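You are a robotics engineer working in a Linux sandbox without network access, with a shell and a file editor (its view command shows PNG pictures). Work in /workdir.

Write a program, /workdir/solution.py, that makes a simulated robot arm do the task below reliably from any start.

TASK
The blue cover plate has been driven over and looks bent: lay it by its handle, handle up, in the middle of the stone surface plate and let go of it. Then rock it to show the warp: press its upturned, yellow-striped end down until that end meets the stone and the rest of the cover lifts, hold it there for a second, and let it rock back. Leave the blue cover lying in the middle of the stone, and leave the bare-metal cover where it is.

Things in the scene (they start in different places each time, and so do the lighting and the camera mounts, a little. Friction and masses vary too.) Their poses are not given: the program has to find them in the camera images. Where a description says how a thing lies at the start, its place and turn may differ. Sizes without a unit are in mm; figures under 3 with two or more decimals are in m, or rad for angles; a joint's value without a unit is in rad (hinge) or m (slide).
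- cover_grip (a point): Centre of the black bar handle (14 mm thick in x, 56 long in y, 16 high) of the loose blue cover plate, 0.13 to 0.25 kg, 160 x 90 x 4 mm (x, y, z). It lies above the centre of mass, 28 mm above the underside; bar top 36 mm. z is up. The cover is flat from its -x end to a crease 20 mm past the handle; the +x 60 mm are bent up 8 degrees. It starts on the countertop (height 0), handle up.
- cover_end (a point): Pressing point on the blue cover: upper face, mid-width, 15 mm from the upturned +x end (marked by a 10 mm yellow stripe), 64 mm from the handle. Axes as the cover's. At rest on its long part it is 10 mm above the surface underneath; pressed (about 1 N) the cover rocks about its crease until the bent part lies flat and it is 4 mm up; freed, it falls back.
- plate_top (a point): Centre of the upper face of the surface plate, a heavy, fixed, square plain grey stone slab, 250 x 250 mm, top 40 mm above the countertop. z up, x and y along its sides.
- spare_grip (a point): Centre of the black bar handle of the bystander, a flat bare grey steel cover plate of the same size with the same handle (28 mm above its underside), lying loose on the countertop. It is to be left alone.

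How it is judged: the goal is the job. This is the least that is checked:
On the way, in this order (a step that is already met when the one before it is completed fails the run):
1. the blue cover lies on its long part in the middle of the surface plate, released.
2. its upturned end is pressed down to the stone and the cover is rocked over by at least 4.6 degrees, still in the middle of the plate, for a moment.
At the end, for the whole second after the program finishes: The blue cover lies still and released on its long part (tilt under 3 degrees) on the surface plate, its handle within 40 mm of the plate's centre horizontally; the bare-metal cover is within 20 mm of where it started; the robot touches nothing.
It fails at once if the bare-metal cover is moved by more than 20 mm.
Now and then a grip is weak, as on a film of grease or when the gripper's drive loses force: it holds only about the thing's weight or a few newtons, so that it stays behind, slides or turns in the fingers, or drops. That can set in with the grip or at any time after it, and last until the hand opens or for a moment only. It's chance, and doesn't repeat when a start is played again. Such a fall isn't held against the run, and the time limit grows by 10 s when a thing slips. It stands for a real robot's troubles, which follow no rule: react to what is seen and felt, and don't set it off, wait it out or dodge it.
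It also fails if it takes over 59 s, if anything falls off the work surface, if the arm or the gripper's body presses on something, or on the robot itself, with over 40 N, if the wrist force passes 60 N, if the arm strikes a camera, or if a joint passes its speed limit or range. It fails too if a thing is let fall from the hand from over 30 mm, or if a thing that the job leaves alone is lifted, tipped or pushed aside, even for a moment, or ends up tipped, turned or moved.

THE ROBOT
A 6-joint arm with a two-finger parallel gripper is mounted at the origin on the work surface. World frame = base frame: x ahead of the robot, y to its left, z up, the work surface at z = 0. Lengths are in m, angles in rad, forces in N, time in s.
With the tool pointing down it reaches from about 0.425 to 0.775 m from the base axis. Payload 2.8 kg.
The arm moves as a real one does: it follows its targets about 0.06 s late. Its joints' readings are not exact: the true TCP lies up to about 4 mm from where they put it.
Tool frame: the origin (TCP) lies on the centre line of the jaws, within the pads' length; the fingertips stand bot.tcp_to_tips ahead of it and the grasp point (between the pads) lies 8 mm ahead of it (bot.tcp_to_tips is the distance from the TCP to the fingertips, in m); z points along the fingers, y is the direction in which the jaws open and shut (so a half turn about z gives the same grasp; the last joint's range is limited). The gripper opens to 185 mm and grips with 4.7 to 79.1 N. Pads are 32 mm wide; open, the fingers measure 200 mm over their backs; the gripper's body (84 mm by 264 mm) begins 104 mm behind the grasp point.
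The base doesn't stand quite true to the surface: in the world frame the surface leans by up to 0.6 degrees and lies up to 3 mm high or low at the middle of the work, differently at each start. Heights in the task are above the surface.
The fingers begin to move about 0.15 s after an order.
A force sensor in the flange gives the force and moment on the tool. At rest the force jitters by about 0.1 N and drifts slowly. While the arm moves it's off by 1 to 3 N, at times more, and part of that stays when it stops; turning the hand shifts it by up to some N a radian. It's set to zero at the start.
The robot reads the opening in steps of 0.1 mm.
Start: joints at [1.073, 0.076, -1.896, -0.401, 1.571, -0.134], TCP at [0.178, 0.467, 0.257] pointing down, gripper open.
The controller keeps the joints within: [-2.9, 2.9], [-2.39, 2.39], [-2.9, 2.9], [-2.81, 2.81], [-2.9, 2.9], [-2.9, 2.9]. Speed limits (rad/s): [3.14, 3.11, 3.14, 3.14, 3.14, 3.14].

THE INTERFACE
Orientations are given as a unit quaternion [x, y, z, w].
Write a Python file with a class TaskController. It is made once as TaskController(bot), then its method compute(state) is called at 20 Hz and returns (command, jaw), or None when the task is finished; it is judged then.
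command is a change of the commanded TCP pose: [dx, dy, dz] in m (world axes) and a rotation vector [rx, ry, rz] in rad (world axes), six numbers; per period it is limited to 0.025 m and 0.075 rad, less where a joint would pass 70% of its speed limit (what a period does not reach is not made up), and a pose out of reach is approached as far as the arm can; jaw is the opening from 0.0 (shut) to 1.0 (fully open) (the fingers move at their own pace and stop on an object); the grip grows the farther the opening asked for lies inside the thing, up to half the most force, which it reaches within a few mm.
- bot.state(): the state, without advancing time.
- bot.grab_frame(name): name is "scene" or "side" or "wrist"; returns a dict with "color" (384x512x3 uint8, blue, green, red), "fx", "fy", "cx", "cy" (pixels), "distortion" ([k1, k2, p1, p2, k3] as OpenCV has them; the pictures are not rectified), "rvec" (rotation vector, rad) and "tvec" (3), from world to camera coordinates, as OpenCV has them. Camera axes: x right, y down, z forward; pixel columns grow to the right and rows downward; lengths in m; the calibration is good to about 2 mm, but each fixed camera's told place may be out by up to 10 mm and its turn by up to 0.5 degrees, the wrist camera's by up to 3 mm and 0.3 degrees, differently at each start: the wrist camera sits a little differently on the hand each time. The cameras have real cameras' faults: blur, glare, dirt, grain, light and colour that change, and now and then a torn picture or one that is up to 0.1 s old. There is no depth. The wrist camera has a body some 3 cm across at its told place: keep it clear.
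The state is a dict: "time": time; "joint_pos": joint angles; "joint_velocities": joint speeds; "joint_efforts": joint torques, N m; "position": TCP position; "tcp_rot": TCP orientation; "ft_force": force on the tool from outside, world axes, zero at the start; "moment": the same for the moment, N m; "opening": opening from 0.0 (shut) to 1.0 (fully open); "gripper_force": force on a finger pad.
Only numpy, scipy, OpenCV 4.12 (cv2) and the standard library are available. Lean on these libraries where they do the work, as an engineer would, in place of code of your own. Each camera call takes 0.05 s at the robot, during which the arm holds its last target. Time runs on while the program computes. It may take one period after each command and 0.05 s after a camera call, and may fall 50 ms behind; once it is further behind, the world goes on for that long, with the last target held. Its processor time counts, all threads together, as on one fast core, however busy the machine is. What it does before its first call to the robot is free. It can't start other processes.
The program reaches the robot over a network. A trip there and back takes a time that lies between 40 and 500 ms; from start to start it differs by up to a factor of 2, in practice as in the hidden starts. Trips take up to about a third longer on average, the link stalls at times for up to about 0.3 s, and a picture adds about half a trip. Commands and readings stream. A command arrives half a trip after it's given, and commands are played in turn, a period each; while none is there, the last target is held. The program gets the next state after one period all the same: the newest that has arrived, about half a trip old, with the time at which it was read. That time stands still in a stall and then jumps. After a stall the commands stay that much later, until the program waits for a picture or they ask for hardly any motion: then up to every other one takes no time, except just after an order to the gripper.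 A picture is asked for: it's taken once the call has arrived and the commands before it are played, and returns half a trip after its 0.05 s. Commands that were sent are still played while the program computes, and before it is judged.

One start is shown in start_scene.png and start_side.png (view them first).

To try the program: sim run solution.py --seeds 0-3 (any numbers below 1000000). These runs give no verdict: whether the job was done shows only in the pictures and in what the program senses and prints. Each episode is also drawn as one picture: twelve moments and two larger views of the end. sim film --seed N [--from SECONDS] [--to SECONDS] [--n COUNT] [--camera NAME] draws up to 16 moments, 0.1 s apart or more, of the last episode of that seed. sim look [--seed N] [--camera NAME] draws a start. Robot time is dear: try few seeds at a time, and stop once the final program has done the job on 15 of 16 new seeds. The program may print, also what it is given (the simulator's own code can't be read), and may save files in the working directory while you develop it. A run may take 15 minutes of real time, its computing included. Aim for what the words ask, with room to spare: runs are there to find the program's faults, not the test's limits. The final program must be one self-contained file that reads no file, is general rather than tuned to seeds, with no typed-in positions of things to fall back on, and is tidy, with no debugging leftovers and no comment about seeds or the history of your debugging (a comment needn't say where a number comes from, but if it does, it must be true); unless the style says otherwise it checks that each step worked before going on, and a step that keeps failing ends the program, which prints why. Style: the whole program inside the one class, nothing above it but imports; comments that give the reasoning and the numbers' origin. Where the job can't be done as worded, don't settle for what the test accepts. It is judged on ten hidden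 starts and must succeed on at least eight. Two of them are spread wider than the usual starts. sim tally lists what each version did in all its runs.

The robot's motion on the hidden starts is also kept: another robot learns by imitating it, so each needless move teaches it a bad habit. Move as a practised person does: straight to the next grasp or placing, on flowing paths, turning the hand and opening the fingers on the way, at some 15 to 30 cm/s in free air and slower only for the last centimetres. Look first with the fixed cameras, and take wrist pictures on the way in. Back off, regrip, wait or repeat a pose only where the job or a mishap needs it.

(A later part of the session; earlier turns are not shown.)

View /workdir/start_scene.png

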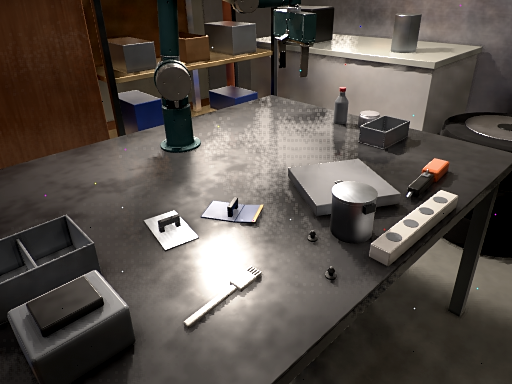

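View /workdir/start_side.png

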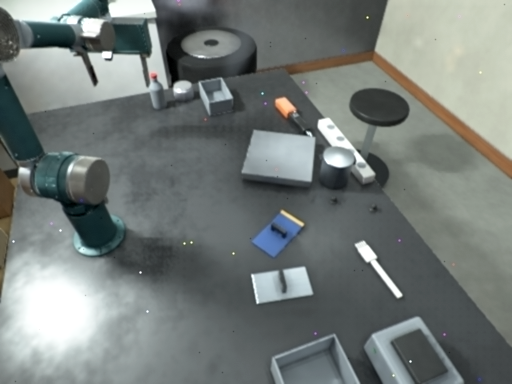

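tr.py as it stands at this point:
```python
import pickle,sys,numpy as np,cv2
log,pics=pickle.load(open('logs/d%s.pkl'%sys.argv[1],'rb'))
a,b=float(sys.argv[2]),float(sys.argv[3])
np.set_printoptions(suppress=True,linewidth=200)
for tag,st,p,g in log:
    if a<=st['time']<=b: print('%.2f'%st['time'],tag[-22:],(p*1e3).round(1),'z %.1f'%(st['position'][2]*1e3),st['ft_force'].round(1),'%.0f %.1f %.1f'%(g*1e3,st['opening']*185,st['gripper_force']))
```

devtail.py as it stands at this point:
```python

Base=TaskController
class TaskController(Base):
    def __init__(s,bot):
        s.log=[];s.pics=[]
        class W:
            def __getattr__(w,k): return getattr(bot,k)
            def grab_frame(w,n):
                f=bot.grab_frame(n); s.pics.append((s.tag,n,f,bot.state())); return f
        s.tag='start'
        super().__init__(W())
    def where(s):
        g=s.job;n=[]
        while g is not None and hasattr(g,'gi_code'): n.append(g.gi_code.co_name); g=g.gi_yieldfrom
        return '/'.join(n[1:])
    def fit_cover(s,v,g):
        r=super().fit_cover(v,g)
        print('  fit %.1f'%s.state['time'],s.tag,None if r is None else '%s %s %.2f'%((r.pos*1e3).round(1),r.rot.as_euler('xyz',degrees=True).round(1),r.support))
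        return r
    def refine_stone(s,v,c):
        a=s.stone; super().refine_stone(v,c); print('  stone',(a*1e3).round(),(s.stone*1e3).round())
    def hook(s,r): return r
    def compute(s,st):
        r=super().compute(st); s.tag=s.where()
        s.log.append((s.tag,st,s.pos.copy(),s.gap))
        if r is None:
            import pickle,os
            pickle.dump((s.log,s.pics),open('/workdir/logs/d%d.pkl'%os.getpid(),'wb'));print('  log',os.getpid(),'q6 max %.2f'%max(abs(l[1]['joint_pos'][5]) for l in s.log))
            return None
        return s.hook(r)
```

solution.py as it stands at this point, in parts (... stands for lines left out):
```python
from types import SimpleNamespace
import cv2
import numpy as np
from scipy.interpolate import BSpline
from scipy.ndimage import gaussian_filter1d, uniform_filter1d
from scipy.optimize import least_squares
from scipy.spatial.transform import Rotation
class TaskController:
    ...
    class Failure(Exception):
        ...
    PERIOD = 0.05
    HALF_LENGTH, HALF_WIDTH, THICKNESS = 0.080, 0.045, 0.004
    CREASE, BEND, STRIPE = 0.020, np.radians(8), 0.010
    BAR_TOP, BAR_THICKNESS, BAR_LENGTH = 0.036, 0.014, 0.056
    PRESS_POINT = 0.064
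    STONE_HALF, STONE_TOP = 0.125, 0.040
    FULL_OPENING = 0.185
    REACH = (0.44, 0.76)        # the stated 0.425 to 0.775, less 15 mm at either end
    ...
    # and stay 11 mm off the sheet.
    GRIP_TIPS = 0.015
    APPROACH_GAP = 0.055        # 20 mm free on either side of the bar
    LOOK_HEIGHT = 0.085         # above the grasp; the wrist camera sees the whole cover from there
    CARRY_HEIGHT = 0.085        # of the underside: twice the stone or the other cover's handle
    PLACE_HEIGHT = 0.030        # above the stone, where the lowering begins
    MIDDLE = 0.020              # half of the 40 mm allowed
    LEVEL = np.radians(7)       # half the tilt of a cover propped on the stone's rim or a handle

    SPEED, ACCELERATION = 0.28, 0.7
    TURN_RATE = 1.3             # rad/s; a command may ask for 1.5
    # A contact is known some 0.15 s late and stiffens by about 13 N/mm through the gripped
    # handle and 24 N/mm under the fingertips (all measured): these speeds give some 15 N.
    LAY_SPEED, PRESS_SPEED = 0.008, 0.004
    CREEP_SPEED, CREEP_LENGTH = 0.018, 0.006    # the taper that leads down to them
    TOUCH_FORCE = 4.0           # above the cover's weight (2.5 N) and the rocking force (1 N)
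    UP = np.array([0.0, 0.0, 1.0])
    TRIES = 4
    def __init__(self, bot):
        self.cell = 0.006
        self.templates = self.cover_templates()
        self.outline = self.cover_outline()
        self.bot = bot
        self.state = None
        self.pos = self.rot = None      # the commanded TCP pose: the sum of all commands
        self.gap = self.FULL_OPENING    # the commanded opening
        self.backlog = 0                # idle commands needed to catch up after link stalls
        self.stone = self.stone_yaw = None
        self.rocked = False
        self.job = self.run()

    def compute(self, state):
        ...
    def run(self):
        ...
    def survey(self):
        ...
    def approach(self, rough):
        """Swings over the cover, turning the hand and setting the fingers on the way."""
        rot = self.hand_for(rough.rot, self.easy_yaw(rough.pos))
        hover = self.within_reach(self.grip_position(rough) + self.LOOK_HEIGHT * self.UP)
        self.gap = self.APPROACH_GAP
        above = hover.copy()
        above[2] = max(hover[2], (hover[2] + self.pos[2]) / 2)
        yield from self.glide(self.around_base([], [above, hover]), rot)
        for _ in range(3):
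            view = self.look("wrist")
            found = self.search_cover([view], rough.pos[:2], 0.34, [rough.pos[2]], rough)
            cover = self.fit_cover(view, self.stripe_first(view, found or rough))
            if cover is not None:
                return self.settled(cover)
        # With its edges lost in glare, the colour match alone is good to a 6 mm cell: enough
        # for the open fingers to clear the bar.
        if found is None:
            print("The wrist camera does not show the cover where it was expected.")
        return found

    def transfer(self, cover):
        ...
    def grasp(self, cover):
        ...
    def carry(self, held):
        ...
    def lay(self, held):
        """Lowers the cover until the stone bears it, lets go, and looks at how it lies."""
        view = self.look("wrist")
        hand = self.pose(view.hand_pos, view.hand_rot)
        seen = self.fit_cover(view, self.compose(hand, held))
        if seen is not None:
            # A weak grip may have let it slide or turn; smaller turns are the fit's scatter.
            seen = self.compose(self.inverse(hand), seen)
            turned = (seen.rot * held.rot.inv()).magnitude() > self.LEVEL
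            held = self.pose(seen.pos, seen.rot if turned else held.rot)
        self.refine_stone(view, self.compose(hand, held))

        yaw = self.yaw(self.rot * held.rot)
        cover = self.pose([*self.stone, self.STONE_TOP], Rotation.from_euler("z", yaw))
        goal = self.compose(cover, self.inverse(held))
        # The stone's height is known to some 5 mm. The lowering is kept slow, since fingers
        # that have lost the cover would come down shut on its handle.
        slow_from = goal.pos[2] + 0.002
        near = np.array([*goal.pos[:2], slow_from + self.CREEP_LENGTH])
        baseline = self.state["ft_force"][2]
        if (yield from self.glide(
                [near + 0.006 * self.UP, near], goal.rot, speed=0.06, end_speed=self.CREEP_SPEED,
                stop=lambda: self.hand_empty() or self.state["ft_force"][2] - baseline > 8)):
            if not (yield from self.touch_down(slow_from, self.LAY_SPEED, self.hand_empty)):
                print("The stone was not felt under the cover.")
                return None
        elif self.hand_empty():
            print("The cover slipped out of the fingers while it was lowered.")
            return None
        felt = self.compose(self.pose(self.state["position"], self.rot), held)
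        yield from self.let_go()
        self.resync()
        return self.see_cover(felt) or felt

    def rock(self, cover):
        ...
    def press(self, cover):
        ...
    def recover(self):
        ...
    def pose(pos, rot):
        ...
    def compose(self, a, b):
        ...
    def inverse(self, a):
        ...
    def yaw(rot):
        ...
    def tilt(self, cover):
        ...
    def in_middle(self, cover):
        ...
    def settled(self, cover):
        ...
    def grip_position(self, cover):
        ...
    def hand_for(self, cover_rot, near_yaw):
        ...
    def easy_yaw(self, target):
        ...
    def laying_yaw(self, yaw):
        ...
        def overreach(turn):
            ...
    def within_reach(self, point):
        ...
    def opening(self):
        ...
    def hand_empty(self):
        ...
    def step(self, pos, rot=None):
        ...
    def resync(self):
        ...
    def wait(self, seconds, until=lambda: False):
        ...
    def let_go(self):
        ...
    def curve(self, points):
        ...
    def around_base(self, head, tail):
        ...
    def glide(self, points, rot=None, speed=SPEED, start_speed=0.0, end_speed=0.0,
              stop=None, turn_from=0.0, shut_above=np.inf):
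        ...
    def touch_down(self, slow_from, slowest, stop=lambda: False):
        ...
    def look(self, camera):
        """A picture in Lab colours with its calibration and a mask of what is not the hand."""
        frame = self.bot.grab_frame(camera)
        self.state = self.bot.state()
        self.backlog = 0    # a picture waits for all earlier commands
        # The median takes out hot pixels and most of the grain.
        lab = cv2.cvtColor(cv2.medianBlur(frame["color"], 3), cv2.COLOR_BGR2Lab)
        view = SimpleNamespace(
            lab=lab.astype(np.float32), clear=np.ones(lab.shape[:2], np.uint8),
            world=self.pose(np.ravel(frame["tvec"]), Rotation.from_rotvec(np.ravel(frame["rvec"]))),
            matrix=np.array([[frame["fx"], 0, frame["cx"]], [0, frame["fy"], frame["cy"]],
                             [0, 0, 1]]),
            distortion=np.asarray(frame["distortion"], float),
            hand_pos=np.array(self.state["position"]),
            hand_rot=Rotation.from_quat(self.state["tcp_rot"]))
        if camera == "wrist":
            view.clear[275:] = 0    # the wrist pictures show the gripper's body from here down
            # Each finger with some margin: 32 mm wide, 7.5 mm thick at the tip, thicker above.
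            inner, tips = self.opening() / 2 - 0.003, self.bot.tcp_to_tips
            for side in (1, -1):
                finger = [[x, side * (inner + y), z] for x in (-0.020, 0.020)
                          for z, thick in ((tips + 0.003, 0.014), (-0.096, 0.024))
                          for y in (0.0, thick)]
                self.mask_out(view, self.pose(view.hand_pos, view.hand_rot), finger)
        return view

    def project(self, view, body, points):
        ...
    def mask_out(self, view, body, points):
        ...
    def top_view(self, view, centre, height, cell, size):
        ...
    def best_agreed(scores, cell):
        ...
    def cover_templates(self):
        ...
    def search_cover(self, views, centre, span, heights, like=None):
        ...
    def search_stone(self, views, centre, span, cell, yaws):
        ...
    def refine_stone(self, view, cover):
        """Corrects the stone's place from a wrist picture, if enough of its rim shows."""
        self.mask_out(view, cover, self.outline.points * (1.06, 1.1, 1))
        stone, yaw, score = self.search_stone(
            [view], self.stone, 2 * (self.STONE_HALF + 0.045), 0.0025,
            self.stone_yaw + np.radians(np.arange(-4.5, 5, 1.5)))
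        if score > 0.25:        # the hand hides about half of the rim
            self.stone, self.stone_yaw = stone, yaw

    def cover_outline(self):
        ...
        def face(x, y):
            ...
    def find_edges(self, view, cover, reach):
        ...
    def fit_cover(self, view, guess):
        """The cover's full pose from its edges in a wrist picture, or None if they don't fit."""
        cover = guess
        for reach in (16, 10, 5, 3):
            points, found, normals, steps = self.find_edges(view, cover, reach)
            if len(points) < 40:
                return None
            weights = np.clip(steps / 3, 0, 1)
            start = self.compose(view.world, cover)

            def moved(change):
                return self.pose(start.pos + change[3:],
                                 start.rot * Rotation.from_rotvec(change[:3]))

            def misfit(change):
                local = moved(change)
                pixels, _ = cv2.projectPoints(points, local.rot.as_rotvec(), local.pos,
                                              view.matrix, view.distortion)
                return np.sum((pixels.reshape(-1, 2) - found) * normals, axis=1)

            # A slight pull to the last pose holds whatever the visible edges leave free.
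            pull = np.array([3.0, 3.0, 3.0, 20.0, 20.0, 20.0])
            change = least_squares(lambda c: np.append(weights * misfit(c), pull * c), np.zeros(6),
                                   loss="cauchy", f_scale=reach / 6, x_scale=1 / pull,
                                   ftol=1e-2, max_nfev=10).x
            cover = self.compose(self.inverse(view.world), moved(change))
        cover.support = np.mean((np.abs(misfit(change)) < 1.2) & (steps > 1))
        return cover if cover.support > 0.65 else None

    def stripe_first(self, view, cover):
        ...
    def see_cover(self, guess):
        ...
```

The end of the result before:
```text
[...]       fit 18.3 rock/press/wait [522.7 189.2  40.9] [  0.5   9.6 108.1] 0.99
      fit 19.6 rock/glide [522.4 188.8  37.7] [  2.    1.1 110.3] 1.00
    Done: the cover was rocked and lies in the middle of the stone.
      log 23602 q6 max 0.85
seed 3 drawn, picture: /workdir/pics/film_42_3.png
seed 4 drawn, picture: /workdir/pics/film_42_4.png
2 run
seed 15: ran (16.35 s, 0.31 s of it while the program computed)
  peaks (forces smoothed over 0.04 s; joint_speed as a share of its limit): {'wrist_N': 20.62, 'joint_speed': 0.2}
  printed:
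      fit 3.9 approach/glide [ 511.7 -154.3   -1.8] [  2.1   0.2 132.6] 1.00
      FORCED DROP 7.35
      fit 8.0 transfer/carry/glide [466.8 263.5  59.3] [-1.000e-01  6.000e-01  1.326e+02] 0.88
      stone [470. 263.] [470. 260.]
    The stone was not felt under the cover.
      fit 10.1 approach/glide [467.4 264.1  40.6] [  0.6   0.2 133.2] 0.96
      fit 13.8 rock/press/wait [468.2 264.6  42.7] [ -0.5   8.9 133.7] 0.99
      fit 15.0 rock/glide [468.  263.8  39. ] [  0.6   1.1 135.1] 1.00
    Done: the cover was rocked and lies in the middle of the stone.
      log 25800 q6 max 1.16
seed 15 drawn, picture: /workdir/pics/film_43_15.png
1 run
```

```bash
cd /workdir; cat > wp.py <<'E'
import pickle,sys,numpy as np,cv2
rows=[]
for pid in sys.argv[1:]:
    log,pics=pickle.load(open('logs/d%s.pkl'%pid,'rb'))
    w=[p[2]['color'] for p in pics if p[1]=='wrist']
    w=(w+[w[0]*0]*4); rows.append(np.hstack([w[0],w[1],w[2],w[3]]))
cv2.imwrite('o.png',cv2.resize(np.vstack(rows),None,fx=.8,fy=.8,interpolation=cv2.INTER_AREA))
E
python3 wp.py 21376 21378 23601 23602; python3 tr.py 25800 7.3 9.2
```

View /workdir/o.png

```text
7.30 transfer/carry/glide [470.8 256.3 108.8] z 118.7 [ 0.3 -1.7 -0.9] 0 13.8 39.6
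7.35 transfer/carry/glide [470.4 260.2 107. ] z 118.2 [ 2.  -1.  -1.3] 0 13.8 39.6
7.40 transfer/carry/glide [470.2 262.1 105.4] z 117.6 [ 1.4 -1.3 -1.5] 0 13.8 39.5
7.45 transfer/carry/glide [470.2 262.6 104.3] z 116.9 [ 1.1 -0.5 -0.7] 0 13.8 39.6
7.50 transfer/carry/glide [470.2 262.6 104. ] z 115.9 [ 0.9  0.1 -1.4] 0 13.8 39.5
7.55 transfer/lay/glide [470.5 262.1 103.4] z 114.8 [ 0.5  0.4 -0. ] 0 13.8 39.6
8.00 transfer/lay/glide [471.2 260.9 101.4] z 104.0 [ 0.9 -0.8  0.6] 0 20.2 0.0
8.05 transfer/lay/glide [471.9 259.7  98.8] z 104.3 [ 0.7 -0.9  0.3] 0 20.3 0.0
8.10 transfer/lay/glide [472.3 258.9  96.6] z 104.6 [ 0.5 -1.2  0.5] 0 20.3 0.0
8.15 transfer/lay/glide [472.5 258.6  94.8] z 104.4 [ 0.2 -0.6  1.3] 0 20.3 0.0
8.20 transfer/lay/glide [472.6 258.4  93.4] z 103.2 [ 0.9 -0.6  1.4] 0 20.3 0.0
8.25 transfer/lay/glide [472.6 258.4  92.4] z 101.0 [ 1.3 -0.9  0.9] 0 18.2 0.0
8.30 ransfer/lay/touch_down [472.6 258.4  91.5] z 98.3 [ 1.  -0.9  0.3] 0 11.5 0.0
8.35 recover/glide [472.6 258.4  92.9] z 95.7 [ 0.6 -0.6  0.1] 55 4.4 0.0
8.40 recover/glide [472.6 258.4  95.4] z 94.4 [-12.   -0.2  22.2] 55 1.6 9.9
8.45 recover/glide [472.6 258.4  99.5] z 94.5 [-10.1   0.8  18.8] 55 0.6 9.0
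8.50 recover/glide [472.6 258.4 105.2] z 94.5 [-9.6  2.2 17.6] 55 0.4 8.6
8.55 recover/glide [472.6 258.4 111.4] z 94.6 [ 3.6 -0.5  2.3] 55 0.4 1.0
8.60 recover/glide [472.6 258.4 117. ] z 94.8 [ 0.7 -0.4 -1.3] 55 1.7 0.0
8.65 recover/glide [472.6 258.4 121.1] z 97.3 [ 0.3 -0.7 -1.8] 55 8.1 0.0
8.70 recover/glide [472.6 258.4 123.6] z 103.0 [ 0.5 -1.  -1.3] 55 16.4 0.0
8.75 recover/glide [472.6 258.4 124.7] z 110.0 [ 1.  -1.3  0.3] 55 25.4 0.0
8.80 recover/glide [472.6 258.4 125. ] z 116.5 [ 1.4 -1.4  0.8] 55 34.7 0.0
8.85 approach/glide [472.3 258.8 126.1] z 121.1 [ 1.1 -1.   1.2] 55 44.2 0.0
```

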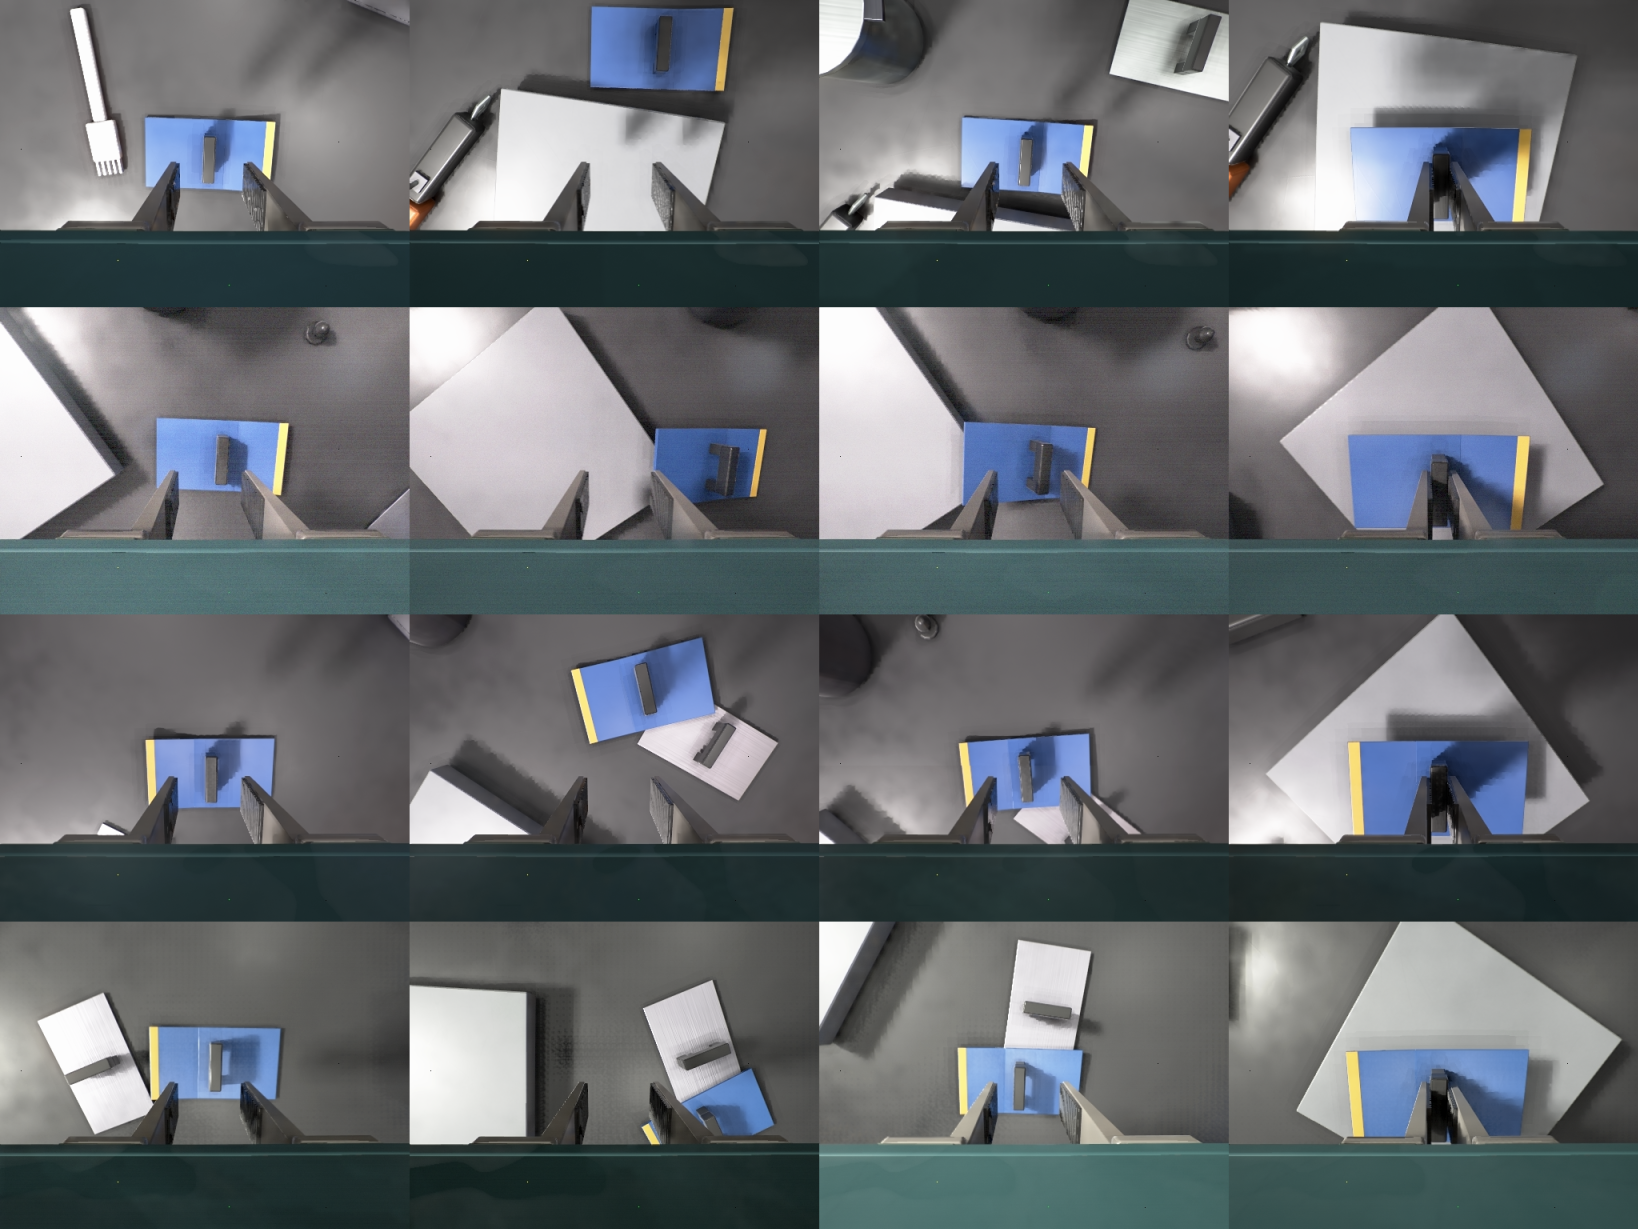

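```bash
cd /workdir; python3 - <<'E'
s=open('solution.py').read()
def rep(a,b):
    global s
    assert s.count(a)==1,a
    s=s.replace(a,b)
def between(a,b,new):
    global s
    i=s.index(a);j=s.index(b,i); s=s[:i]+new+s[j:]
rep("        self.cell = 0.006\n","")
s=s.replace("self.cell","self.CELL")
rep("    TRIES = 4\n","    CELL = 0.006                # of the cover search: about two pixels of a fixed camera\n    TRIES = 4\n")
rep("# half the tilt of a cover propped on the stone's rim or a handle","# half the least tilt of a cover leaning on the stone's rim")
rep('''        cover.support = np.mean((np.abs(misfit(change)) < 1.2) & (steps > 1))
        return cover if cover.support > 0.65 else None''','''        # True fits have had an edge under 0.8 or more of their points.
        support = np.mean((np.abs(misfit(change)) < 1.2) & (steps > 1))
        return cover if support > 0.65 else None''')
between('''        view = self.look("wrist")
        hand = self.pose(view''',"        yaw = self.yaw(self.rot * held.rot)",'''        for _ in range(2):      # a second picture only if the first one is spoilt
            view = self.look("wrist")
            seen = self.fit_cover(view, self.compose(view.hand, held))
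            if seen is not None:
                # A weak grip may have let it slide or turn; small turns are the fit's scatter.
                seen = self.compose(self.inverse(view.hand), seen)
                turned = (seen.rot * held.rot.inv()).magnitude() > self.LEVEL
                held = self.pose(seen.pos, seen.rot if turned else held.rot)
            if self.refine_stone(view, self.compose(view.hand, held)) and seen is not None:
                break

''')
between("        if (yield from self.glide(\n                [near + 0.006","        felt =",'''        # A force that stops the glide early means that the cover hangs low and is down already.
        clear_run = yield from self.glide(
            [near + 0.006 * self.UP, near], goal.rot, speed=0.06, end_speed=self.CREEP_SPEED,
            stop=lambda: self.hand_empty() or self.state["ft_force"][2] - baseline > 8)
        down = not clear_run or (
            yield from self.touch_down(slow_from, self.LAY_SPEED, self.hand_empty))
        if self.hand_empty():
            print("The cover slipped out of the fingers while it was lowered.")
            return None
        if not down:
            print("The stone was not felt under the cover.")
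            return None
''')
rep('''            hand_pos=np.array(self.state["position"]),
            hand_rot=Rotation.from_quat(self.state["tcp_rot"]))''','''            hand=self.pose(self.state["position"], Rotation.from_quat(self.state["tcp_rot"])))''')
rep("self.pose(view.hand_pos, view.hand_rot), finger","view.hand, finger")
rep('''from a wrist picture, if enough of its rim shows."""''','''from a wrist picture; False if too little rim shows."""''')
rep('''        if score > 0.25:        # the hand hides about half of the rim
            self.stone, self.stone_yaw = stone, yaw
''','''        if score < 0.25:        # with the hand hiding part of the rim, about 0.5 is usual
            return False
        self.stone, self.stone_yaw = stone, yaw
        return True
''')
open('solution.py','w').write(s)
d=open('devtail.py').read()
d=d.replace("'%s %s %.2f'%((r.pos*1e3).round(1),r.rot.as_euler('xyz',degrees=True).round(1),r.support)","' '.join('%.1f'%x for x in [*r.pos*1e3,*r.rot.as_euler('xyz',degrees=True)])").replace("a=s.stone; super().refine_stone(v,c); print('  stone',(a*1e3).round(),(s.stone*1e3).round())","a=s.stone; r=super().refine_stone(v,c); print('  stone',(a*1e3).round(),(s.stone*1e3).round(),r); return r")
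open('devtail.py','w').write(d)
E
awk 'length>100' solution.py; sed -n 1,290p solution.py; cat solution.py devtail.py > dev.py; sim run dev.py --seeds 16-23 | grep -v drawn
```

```text
from types import SimpleNamespace

import cv2
import numpy as np
from scipy.interpolate import BSpline
from scipy.ndimage import gaussian_filter1d, uniform_filter1d
from scipy.optimize import least_squares
from scipy.spatial.transform import Rotation


class TaskController:
    """Lays the bent blue cover in the middle of the stone and rocks it by its upturned end.

    The fixed cameras give rough places of cover and stone, the wrist camera refines them on
    the way in, and heights are found by touch. The job is written as one generator that yields
    a command per period. A cover pose is (pos, rot), with its origin on the underside below
    the handle and +x towards the yellow stripe.
    """

    class Failure(Exception):
        """The job cannot go on."""

    # From the task's description (m, rad, s).
    PERIOD = 0.05
    HALF_LENGTH, HALF_WIDTH, THICKNESS = 0.080, 0.045, 0.004
    CREASE, BEND, STRIPE = 0.020, np.radians(8), 0.010
    BAR_TOP, BAR_THICKNESS, BAR_LENGTH = 0.036, 0.014, 0.056
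    PRESS_POINT = 0.064
    STONE_HALF, STONE_TOP = 0.125, 0.040
    FULL_OPENING = 0.185
    REACH = (0.44, 0.76)        # the stated 0.425 to 0.775, less 15 mm at either end

    # Fingertips 15 mm above the cover's underside: the pads span the whole bar (20 to 36 mm)
    # and stay 11 mm off the sheet.
    GRIP_TIPS = 0.015
    APPROACH_GAP = 0.055        # 20 mm free on either side of the bar
    LOOK_HEIGHT = 0.085         # above the grasp; the wrist camera sees the whole cover from there
    CARRY_HEIGHT = 0.085        # of the underside: twice the stone or the other cover's handle
    PLACE_HEIGHT = 0.030        # above the stone, where the lowering begins
    MIDDLE = 0.020              # half of the 40 mm allowed
    LEVEL = np.radians(7)       # half the least tilt of a cover leaning on the stone's rim

    SPEED, ACCELERATION = 0.28, 0.7
    TURN_RATE = 1.3             # rad/s; a command may ask for 1.5
    # A contact is known some 0.15 s late and stiffens by about 13 N/mm through the gripped
    # handle and 24 N/mm under the fingertips (all measured): these speeds give some 15 N.
    LAY_SPEED, PRESS_SPEED = 0.008, 0.004
    CREEP_SPEED, CREEP_LENGTH = 0.018, 0.006    # the taper that leads down to them
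    TOUCH_FORCE = 4.0           # above the cover's weight (2.5 N) and the rocking force (1 N)
    UP = np.array([0.0, 0.0, 1.0])
    CELL = 0.006                # of the cover search: about two pixels of a fixed camera
    TRIES = 4

    def __init__(self, bot):
        self.templates = self.cover_templates()
        self.outline = self.cover_outline()
        self.bot = bot
        self.state = None
        self.pos = self.rot = None      # the commanded TCP pose: the sum of all commands
        self.gap = self.FULL_OPENING    # the commanded opening
        self.backlog = 0                # idle commands needed to catch up after link stalls
        self.stone = self.stone_yaw = None
        self.rocked = False
        self.job = self.run()

    def compute(self, state):
        # A stalled period leaves the commands one period later; two idle ones make that up.
        if self.state is not None and state["time"] <= self.state["time"]:
            self.backlog += 2
        self.state = state
        try:
            return next(self.job, None)
        except self.Failure as reason:
            print(f"Stopped at {state['time']:.1f} s: {reason}")
            return None

    # ------------------------------------------------------------------ the job

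    def run(self):
        self.pos = np.array(self.state["position"], float)
        self.rot = Rotation.from_quat(self.state["tcp_rot"])
        rough = self.survey()
        for _ in range(self.TRIES + 1):
            cover = yield from self.approach(rough)
            if cover is not None and not self.in_middle(cover):
                cover = yield from self.transfer(cover)
            if self.in_middle(cover) and not self.rocked:
                cover = yield from self.rock(cover)
            if self.in_middle(cover):
                print("Done: the cover was rocked and lies in the middle of the stone.")
                return
            rough = yield from self.recover()
        raise self.Failure("the cover could not be laid and rocked in repeated tries")

    def survey(self):
        """Finds the stone and the rough cover pose with the fixed cameras."""
        centre = np.array([0.55, 0.0])      # a 1.2 m square about it holds the reach ahead
        for _ in range(self.TRIES):
            views = [self.look("scene"), self.look("side")]
            cover = self.search_cover(views, centre, 1.2, [0.0])
            stone, yaw, score = self.search_stone(
                views, centre, 1.2, 0.005, np.radians(np.arange(0, 90, 3)))
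            if cover is not None and score > 0.5:    # one wholly seen outline scores about 0.8
                self.stone, self.stone_yaw = stone, yaw
                return cover
        raise self.Failure("the fixed cameras do not show both the blue cover and the stone")

    def approach(self, rough):
        """Swings over the cover, turning the hand and setting the fingers on the way."""
        rot = self.hand_for(rough.rot, self.easy_yaw(rough.pos))
        hover = self.within_reach(self.grip_position(rough) + self.LOOK_HEIGHT * self.UP)
        self.gap = self.APPROACH_GAP
        above = hover.copy()
        above[2] = max(hover[2], (hover[2] + self.pos[2]) / 2)
        yield from self.glide(self.around_base([], [above, hover]), rot)
        for _ in range(3):
            view = self.look("wrist")
            found = self.search_cover([view], rough.pos[:2], 0.34, [rough.pos[2]], rough)
            cover = self.fit_cover(view, self.stripe_first(view, found or rough))
            if cover is not None:
                return self.settled(cover)
        # With its edges lost in glare, the colour match alone is good to a 6 mm cell: enough
        # for the open fingers to clear the bar.
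        if found is None:
            print("The wrist camera does not show the cover where it was expected.")
        return found

    def transfer(self, cover):
        """Takes the cover to the stone; returns its pose there, or None after a mishap."""
        if not (yield from self.grasp(cover)):
            return None
        held = self.compose(self.inverse(self.pose(self.pos, self.rot)), cover)
        held.pos[1] = 0.0       # closing has centred the bar between the pads
        if not (yield from self.carry(held)):
            print("The cover slipped out of the fingers while it was carried.")
            return None
        return (yield from self.lay(held))

    def grasp(self, cover):
        if self.tilt(cover) > np.radians(40):
            raise self.Failure("the cover lies too steeply to be taken by its handle")
        grip = self.grip_position(cover)
        rot = self.hand_for(cover.rot, self.yaw(self.rot))
        axis = cover.rot.apply(self.UP)
        before = self.state["ft_force"][2]
        if not (yield from self.glide(
                [grip + 0.06 * axis, grip + 0.02 * axis, grip], rot, speed=0.15,
                stop=lambda: self.state["ft_force"][2] - before > 10)):
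            print("The fingers met something on the way down to the handle.")
            return False
        for _ in range(self.TRIES):
            self.gap = 0.0
            # A sound grip reads about 40 N, half of the gripper's most.
            firm = yield from self.wait(1.2, until=lambda: self.state["gripper_force"] > 20)
            self.resync()
            if abs(self.opening() - self.BAR_THICKNESS) > 0.006:
                print(f"The fingers closed to {self.opening() * 1000:.0f} mm: not on the bar.")
                return False
            if firm:
                return True
            print("The grip feels weak: gripping again.")
            yield from self.let_go()
        raise self.Failure("the gripper does not grip firmly")

    def carry(self, held):
        """Lifts straight up first, since the stone or the other cover may lie close by."""
        start = self.compose(self.pose(self.pos, self.rot), held)
        over = self.pose([*self.stone, self.STONE_TOP + self.PLACE_HEIGHT],
                         Rotation.from_euler("z", self.laying_yaw(self.yaw(start.rot))))
        goal = self.compose(over, self.inverse(held))
        rise = max(self.CARRY_HEIGHT - start.pos[2], 0.05)
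        top = self.pos + rise * self.UP
        path = self.around_base([self.pos + 0.1 * rise * self.UP, top],
                                [np.array([*goal.pos[:2], top[2]]), goal.pos])
        return (yield from self.glide(path, goal.rot, stop=self.hand_empty, turn_from=0.04))

    def lay(self, held):
        """Lowers the cover until the stone bears it, lets go, and looks at how it lies."""
        for _ in range(2):      # a second picture only if the first one is spoilt
            view = self.look("wrist")
            seen = self.fit_cover(view, self.compose(view.hand, held))
            if seen is not None:
                # A weak grip may have let it slide or turn; small turns are the fit's scatter.
                seen = self.compose(self.inverse(view.hand), seen)
                turned = (seen.rot * held.rot.inv()).magnitude() > self.LEVEL
                held = self.pose(seen.pos, seen.rot if turned else held.rot)
            if self.refine_stone(view, self.compose(view.hand, held)) and seen is not None:
                break

        yaw = self.yaw(self.rot * held.rot)
        cover = self.pose([*self.stone, self.STONE_TOP], Rotation.from_euler("z", yaw))
        goal = self.compose(cover, self.inverse(held))
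        # The stone's height is known to some 5 mm. The lowering is kept slow, since fingers
        # that have lost the cover would come down shut on its handle.
        slow_from = goal.pos[2] + 0.002
        near = np.array([*goal.pos[:2], slow_from + self.CREEP_LENGTH])
        baseline = self.state["ft_force"][2]
        # A force that stops the glide early means that the cover hangs low and is down already.
        clear_run = yield from self.glide(
            [near + 0.006 * self.UP, near], goal.rot, speed=0.06, end_speed=self.CREEP_SPEED,
            stop=lambda: self.hand_empty() or self.state["ft_force"][2] - baseline > 8)
        down = not clear_run or (
            yield from self.touch_down(slow_from, self.LAY_SPEED, self.hand_empty))
        if self.hand_empty():
            print("The cover slipped out of the fingers while it was lowered.")
            return None
        if not down:
            print("The stone was not felt under the cover.")
            return None
        felt = self.compose(self.pose(self.state["position"], self.rot), held)
        yield from self.let_go()
        self.resync()
        return self.see_cover(felt) or felt

    def rock(self, cover):
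        """Rocks the cover and lets it back; returns its pose afterwards, or None if unseen."""
        for _ in range(2):
            self.rocked = yield from self.press(cover)
            # The first 12 mm slowly, so that the cover is let down and does not slap the stone.
            yield from self.glide([self.pos + 0.012 * self.UP], speed=0.03, end_speed=0.03)
            yield from self.glide([self.pos + 0.060 * self.UP], speed=0.16, start_speed=0.03)
            cover = self.see_cover(cover)
            if self.rocked or not self.in_middle(cover):
                return cover
            print("The press did not rock the cover over.")
        raise self.Failure("pressing the striped end does not rock the cover")

    def press(self, cover):
        """Hops over the handle and holds the striped end down with the shut fingertips.

        Returns True if the stone was felt under that end and the cover was tipped.
        """
        tips = self.bot.tcp_to_tips
        lying = self.pose(cover.pos, Rotation.from_euler("z", self.yaw(cover.rot)))
        # TCP heights: with the end flat on the stone, and with the tips level with the bar's top.
        bottom = cover.pos[2] + self.THICKNESS + tips
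        clear = cover.pos[2] + self.BAR_TOP + tips
        slow_from = bottom + 0.001
        near = np.array([*(lying.pos + lying.rot.apply([self.PRESS_POINT, 0, 0]))[:2],
                         slow_from + self.CREEP_LENGTH])
        path = [np.array([*near[:2], clear + 0.018]), near + 0.010 * self.UP, near]
        if self.pos[2] < clear + 0.018:
            path = [self.pos + 0.008 * self.UP, np.array([*self.pos[:2], clear + 0.018]), *path]
        yield from self.glide(path, self.hand_for(lying.rot, self.yaw(self.rot)), speed=0.16,
                              end_speed=self.CREEP_SPEED, shut_above=clear)
        if not (yield from self.touch_down(slow_from, self.PRESS_SPEED)):
            return False

        # With the picture that follows, the end is held down for a good second.
        yield from self.wait(0.9)
        crease = np.array([self.CREASE, 0.0, 0.0])
        tipped = Rotation.from_euler("y", self.BEND)
        seen = self.see_cover(self.compose(lying, self.pose(crease - tipped.apply(crease), tipped)))
        if seen is not None:
            return self.tilt(seen) > 0.6 * self.BEND
        # Without a usable picture the depth tells: the bare stone is 4 mm lower.
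        return abs(self.state["position"][2] - bottom) < self.THICKNESS

    def recover(self):
        """Frees the hand, rises clear of everything and finds the cover with all cameras."""
        if self.gap == 0.0 and not self.hand_empty():
            yield from self.let_go()
        self.gap = max(self.gap, self.APPROACH_GAP)
        clear = self.STONE_TOP + self.BAR_TOP + 0.030 + self.bot.tcp_to_tips
        upright = self.hand_for(Rotation.from_euler("z", self.yaw(self.rot) + np.pi / 2),
                                self.yaw(self.rot))
        yield from self.glide([self.pos + max(clear - self.pos[2], 0.01) * self.UP], upright)
        for span in (0.7, 0.7, 1.2):
            views = [self.look(name) for name in ("scene", "side", "wrist")]
            # On the countertop, propped up on something, or on the stone.
            cover = self.search_cover(views, self.pos[:2], span,
                                      [0.0, self.STONE_TOP / 2, self.STONE_TOP])
            if cover is not None:
                return cover
        raise self.Failure("the blue cover is not to be seen handle up in any camera")

    # ------------------------------------------------------------------ poses

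    @staticmethod
    def pose(pos, rot):
        return SimpleNamespace(pos=np.array(pos, float), rot=rot)

    def compose(self, a, b):
        return self.pose(a.pos + a.rot.apply(b.pos), a.rot * b.rot)

    def inverse(self, a):
        return self.pose(-a.rot.inv().apply(a.pos), a.rot.inv())

    @staticmethod
    def yaw(rot):
seed 16: ran (17.34 s, 0.28 s of it while the program computed)
  peaks (forces smoothed over 0.04 s; joint_speed as a share of its limit): {'wrist_N': 20.82, 'joint_speed': 0.2}
  printed:
      fit 4.6 approach/glide 572.5 -302.5 4.9 -2.2 0.2 -18.7
      fit 8.9 transfer/carry/glide 456.2 239.0 73.5 -0.7 -0.0 -18.9
      stone [457. 239.] [452. 237.] True
      fit 10.6 transfer/lay/let_go/wait 453.8 237.9 42.0 -0.9 0.1 -19.1
      fit 14.7 rock/press/wait 453.7 237.9 44.0 -0.8 8.6 -19.1
      fit 16.0 rock/glide 453.4 237.3 40.6 -1.1 1.2 -19.1
    Done: the cover was rocked and lies in the middle of the stone.
      log 26936 q6 max 1.83
seed 17: ran (15.22 s, 0.26 s of it while the program computed)
  peaks (forces smoothed over 0.04 s; joint_speed as a share of its limit): {'wrist_N': 22.46, 'joint_speed': 0.2}
  printed:
      fit 3.7 approach/glide 514.7 -133.4 1.2 1.8 0.6 61.6
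      fit 7.3 transfer/carry/glide 540.9 193.8 71.4 0.9 0.5 61.4
      stone [541. 195.] [549. 190.] True
      fit 8.8 transfer/lay/let_go/wait 550.9 190.8 44.6 0.2 0.6 61.4
      fit 12.7 rock/press/wait 550.6 190.7 46.5 -0.5 9.1 61.7
      fit 13.9 rock/glide 550.2 190.1 43.5 0.9 1.2 61.4
    Done: the cover was rocked and lies in the middle of the stone.
      log 26938 q6 max 0.80
seed 18: ran (15.71 s, 0.26 s of it while the program computed)
  peaks (forces smoothed over 0.04 s; joint_speed as a share of its limit): {'wrist_N': 13.83, 'joint_speed': 0.22}
  printed:
      fit 3.8 approach/glide 484.6 -65.1 3.3 -0.7 -0.2 -126.3
      fit 7.4 transfer/carry/glide 597.2 276.4 71.6 -0.4 0.1 -126.7
      stone [597. 279.] [587. 266.] True
      fit 9.0 transfer/lay/let_go/wait 588.8 266.9 44.0 -0.3 -0.1 -126.7
      fit 13.1 rock/press/wait 588.9 267.1 46.3 0.2 8.4 -126.3
      fit 14.4 rock/glide 588.7 266.8 43.7 -1.0 0.1 -126.3
    Done: the cover was rocked and lies in the middle of the stone.
      log 26941 q6 max 0.97
seed 19: ran (16.29 s, 0.26 s of it while the program computed)
  peaks (forces smoothed over 0.04 s; joint_speed as a share of its limit): {'wrist_N': 16.9, 'joint_speed': 0.2}
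  printed:
      fit 4.2 approach/glide 577.8 -130.2 -0.4 -1.0 0.3 -131.5
      fit 7.9 transfer/carry/glide 616.8 253.2 70.3 1.2 -0.8 -131.6
      stone [616. 252.] [621. 240.] True
      fit 9.9 transfer/lay/let_go/wait 622.4 240.0 41.1 1.1 0.3 -131.6
      fit 13.6 rock/press/wait 622.6 240.1 42.4 1.7 9.5 -131.9
      fit 15.0 rock/glide 622.2 240.0 39.0 0.4 1.3 -131.5
    Done: the cover was rocked and lies in the middle of the stone.
      log 26940 q6 max 1.01
seed 20: ran (17.07 s, 0.22 s of it while the program computed)
  peaks (forces smoothed over 0.04 s; joint_speed as a share of its limit): {'wrist_N': 24.23, 'joint_speed': 0.2}
  printed:
      fit 4.2 approach/glide 561.8 -201.1 2.6 1.5 0.6 36.6
      fit 8.4 transfer/carry/glide 467.3 258.7 72.3 0.0 1.0 36.6
      stone [468. 260.] [460. 268.] True
      fit 10.6 transfer/lay/let_go/wait 461.4 268.1 39.2 -0.4 0.7 36.7
      fit 14.4 rock/press/wait 461.3 268.0 41.1 -0.8 9.0 36.7
      fit 15.7 rock/glide 460.5 268.0 37.1 0.4 1.4 36.7
    Done: the cover was rocked and lies in the middle of the stone.
      log 28330 q6 max 1.36
seed 21: ran (16.02 s, 0.21 s of it while the program computed)
  peaks (forces smoothed over 0.04 s; joint_speed as a share of its limit): {'wrist_N': 17.43, 'joint_speed': 0.2}
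  printed:
      fit 3.8 approach/glide 562.8 -155.7 1.9 2.2 0.4 158.3
      fit 8.0 transfer/carry/glide 491.7 312.9 70.5 1.0 0.7 158.4
      stone [493. 313.] [505. 310.] True
      fit 9.9 transfer/lay/let_go/wait 506.5 310.9 40.0 0.5 0.4 158.3
      fit 13.4 rock/press/wait 506.9 311.0 42.0 0.2 8.9 158.5
      fit 14.7 rock/glide 507.1 310.2 39.1 1.5 0.9 158.4
    Done: the cover was rocked and lies in the middle of the stone.
      log 28342 q6 max 1.62
seed 22: ran (16.57 s, 0.21 s of it while the program computed)
  peaks (forces smoothed over 0.04 s; joint_speed as a share of its limit): {'wrist_N': 15.15, 'joint_speed': 0.22}
  printed:
      fit 4.0 approach/glide 547.2 -216.7 -2.7 1.6 0.2 168.7
      fit 8.4 transfer/carry/glide 583.7 224.7 66.7 0.6 0.3 168.9
      stone [585. 225.] [588. 220.] True
      fit 10.9 transfer/lay/let_go/wait 588.9 220.8 35.4 0.9 0.3 168.9
      fit 14.0 rock/press/wait 589.4 220.9 37.2 0.2 8.9 168.5
      fit 15.2 rock/glide 589.6 220.1 34.1 1.4 1.1 168.4
    Done: the cover was rocked and lies in the middle of the stone.
      log 28351 q6 max 1.88
seed 23: ran (17.35 s, 0.27 s of it while the program computed)
  peaks (forces smoothed over 0.04 s; joint_speed as a share of its limit): {'wrist_N': 14.89, 'joint_speed': 0.23}
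  printed:
      fit 4.3 approach/glide 516.1 -300.0 8.4 -3.5 0.9 -148.6
      fit 8.8 transfer/carry/glide 670.2 206.2 73.3 -0.2 -3.0 -148.6
      stone [670. 207.] [682. 205.] True
      fit 10.3 transfer/lay/let_go/wait 683.1 205.3 44.0 0.1 0.2 -148.7
      fit 14.8 rock/press/wait 683.5 205.1 45.2 0.7 8.8 -148.9
      fit 16.0 rock/glide 683.1 205.4 41.9 -1.4 0.8 -148.9
    Done: the cover was rocked and lies in the middle of the stone.
      log 28447 q6 max 1.23
8 run
```

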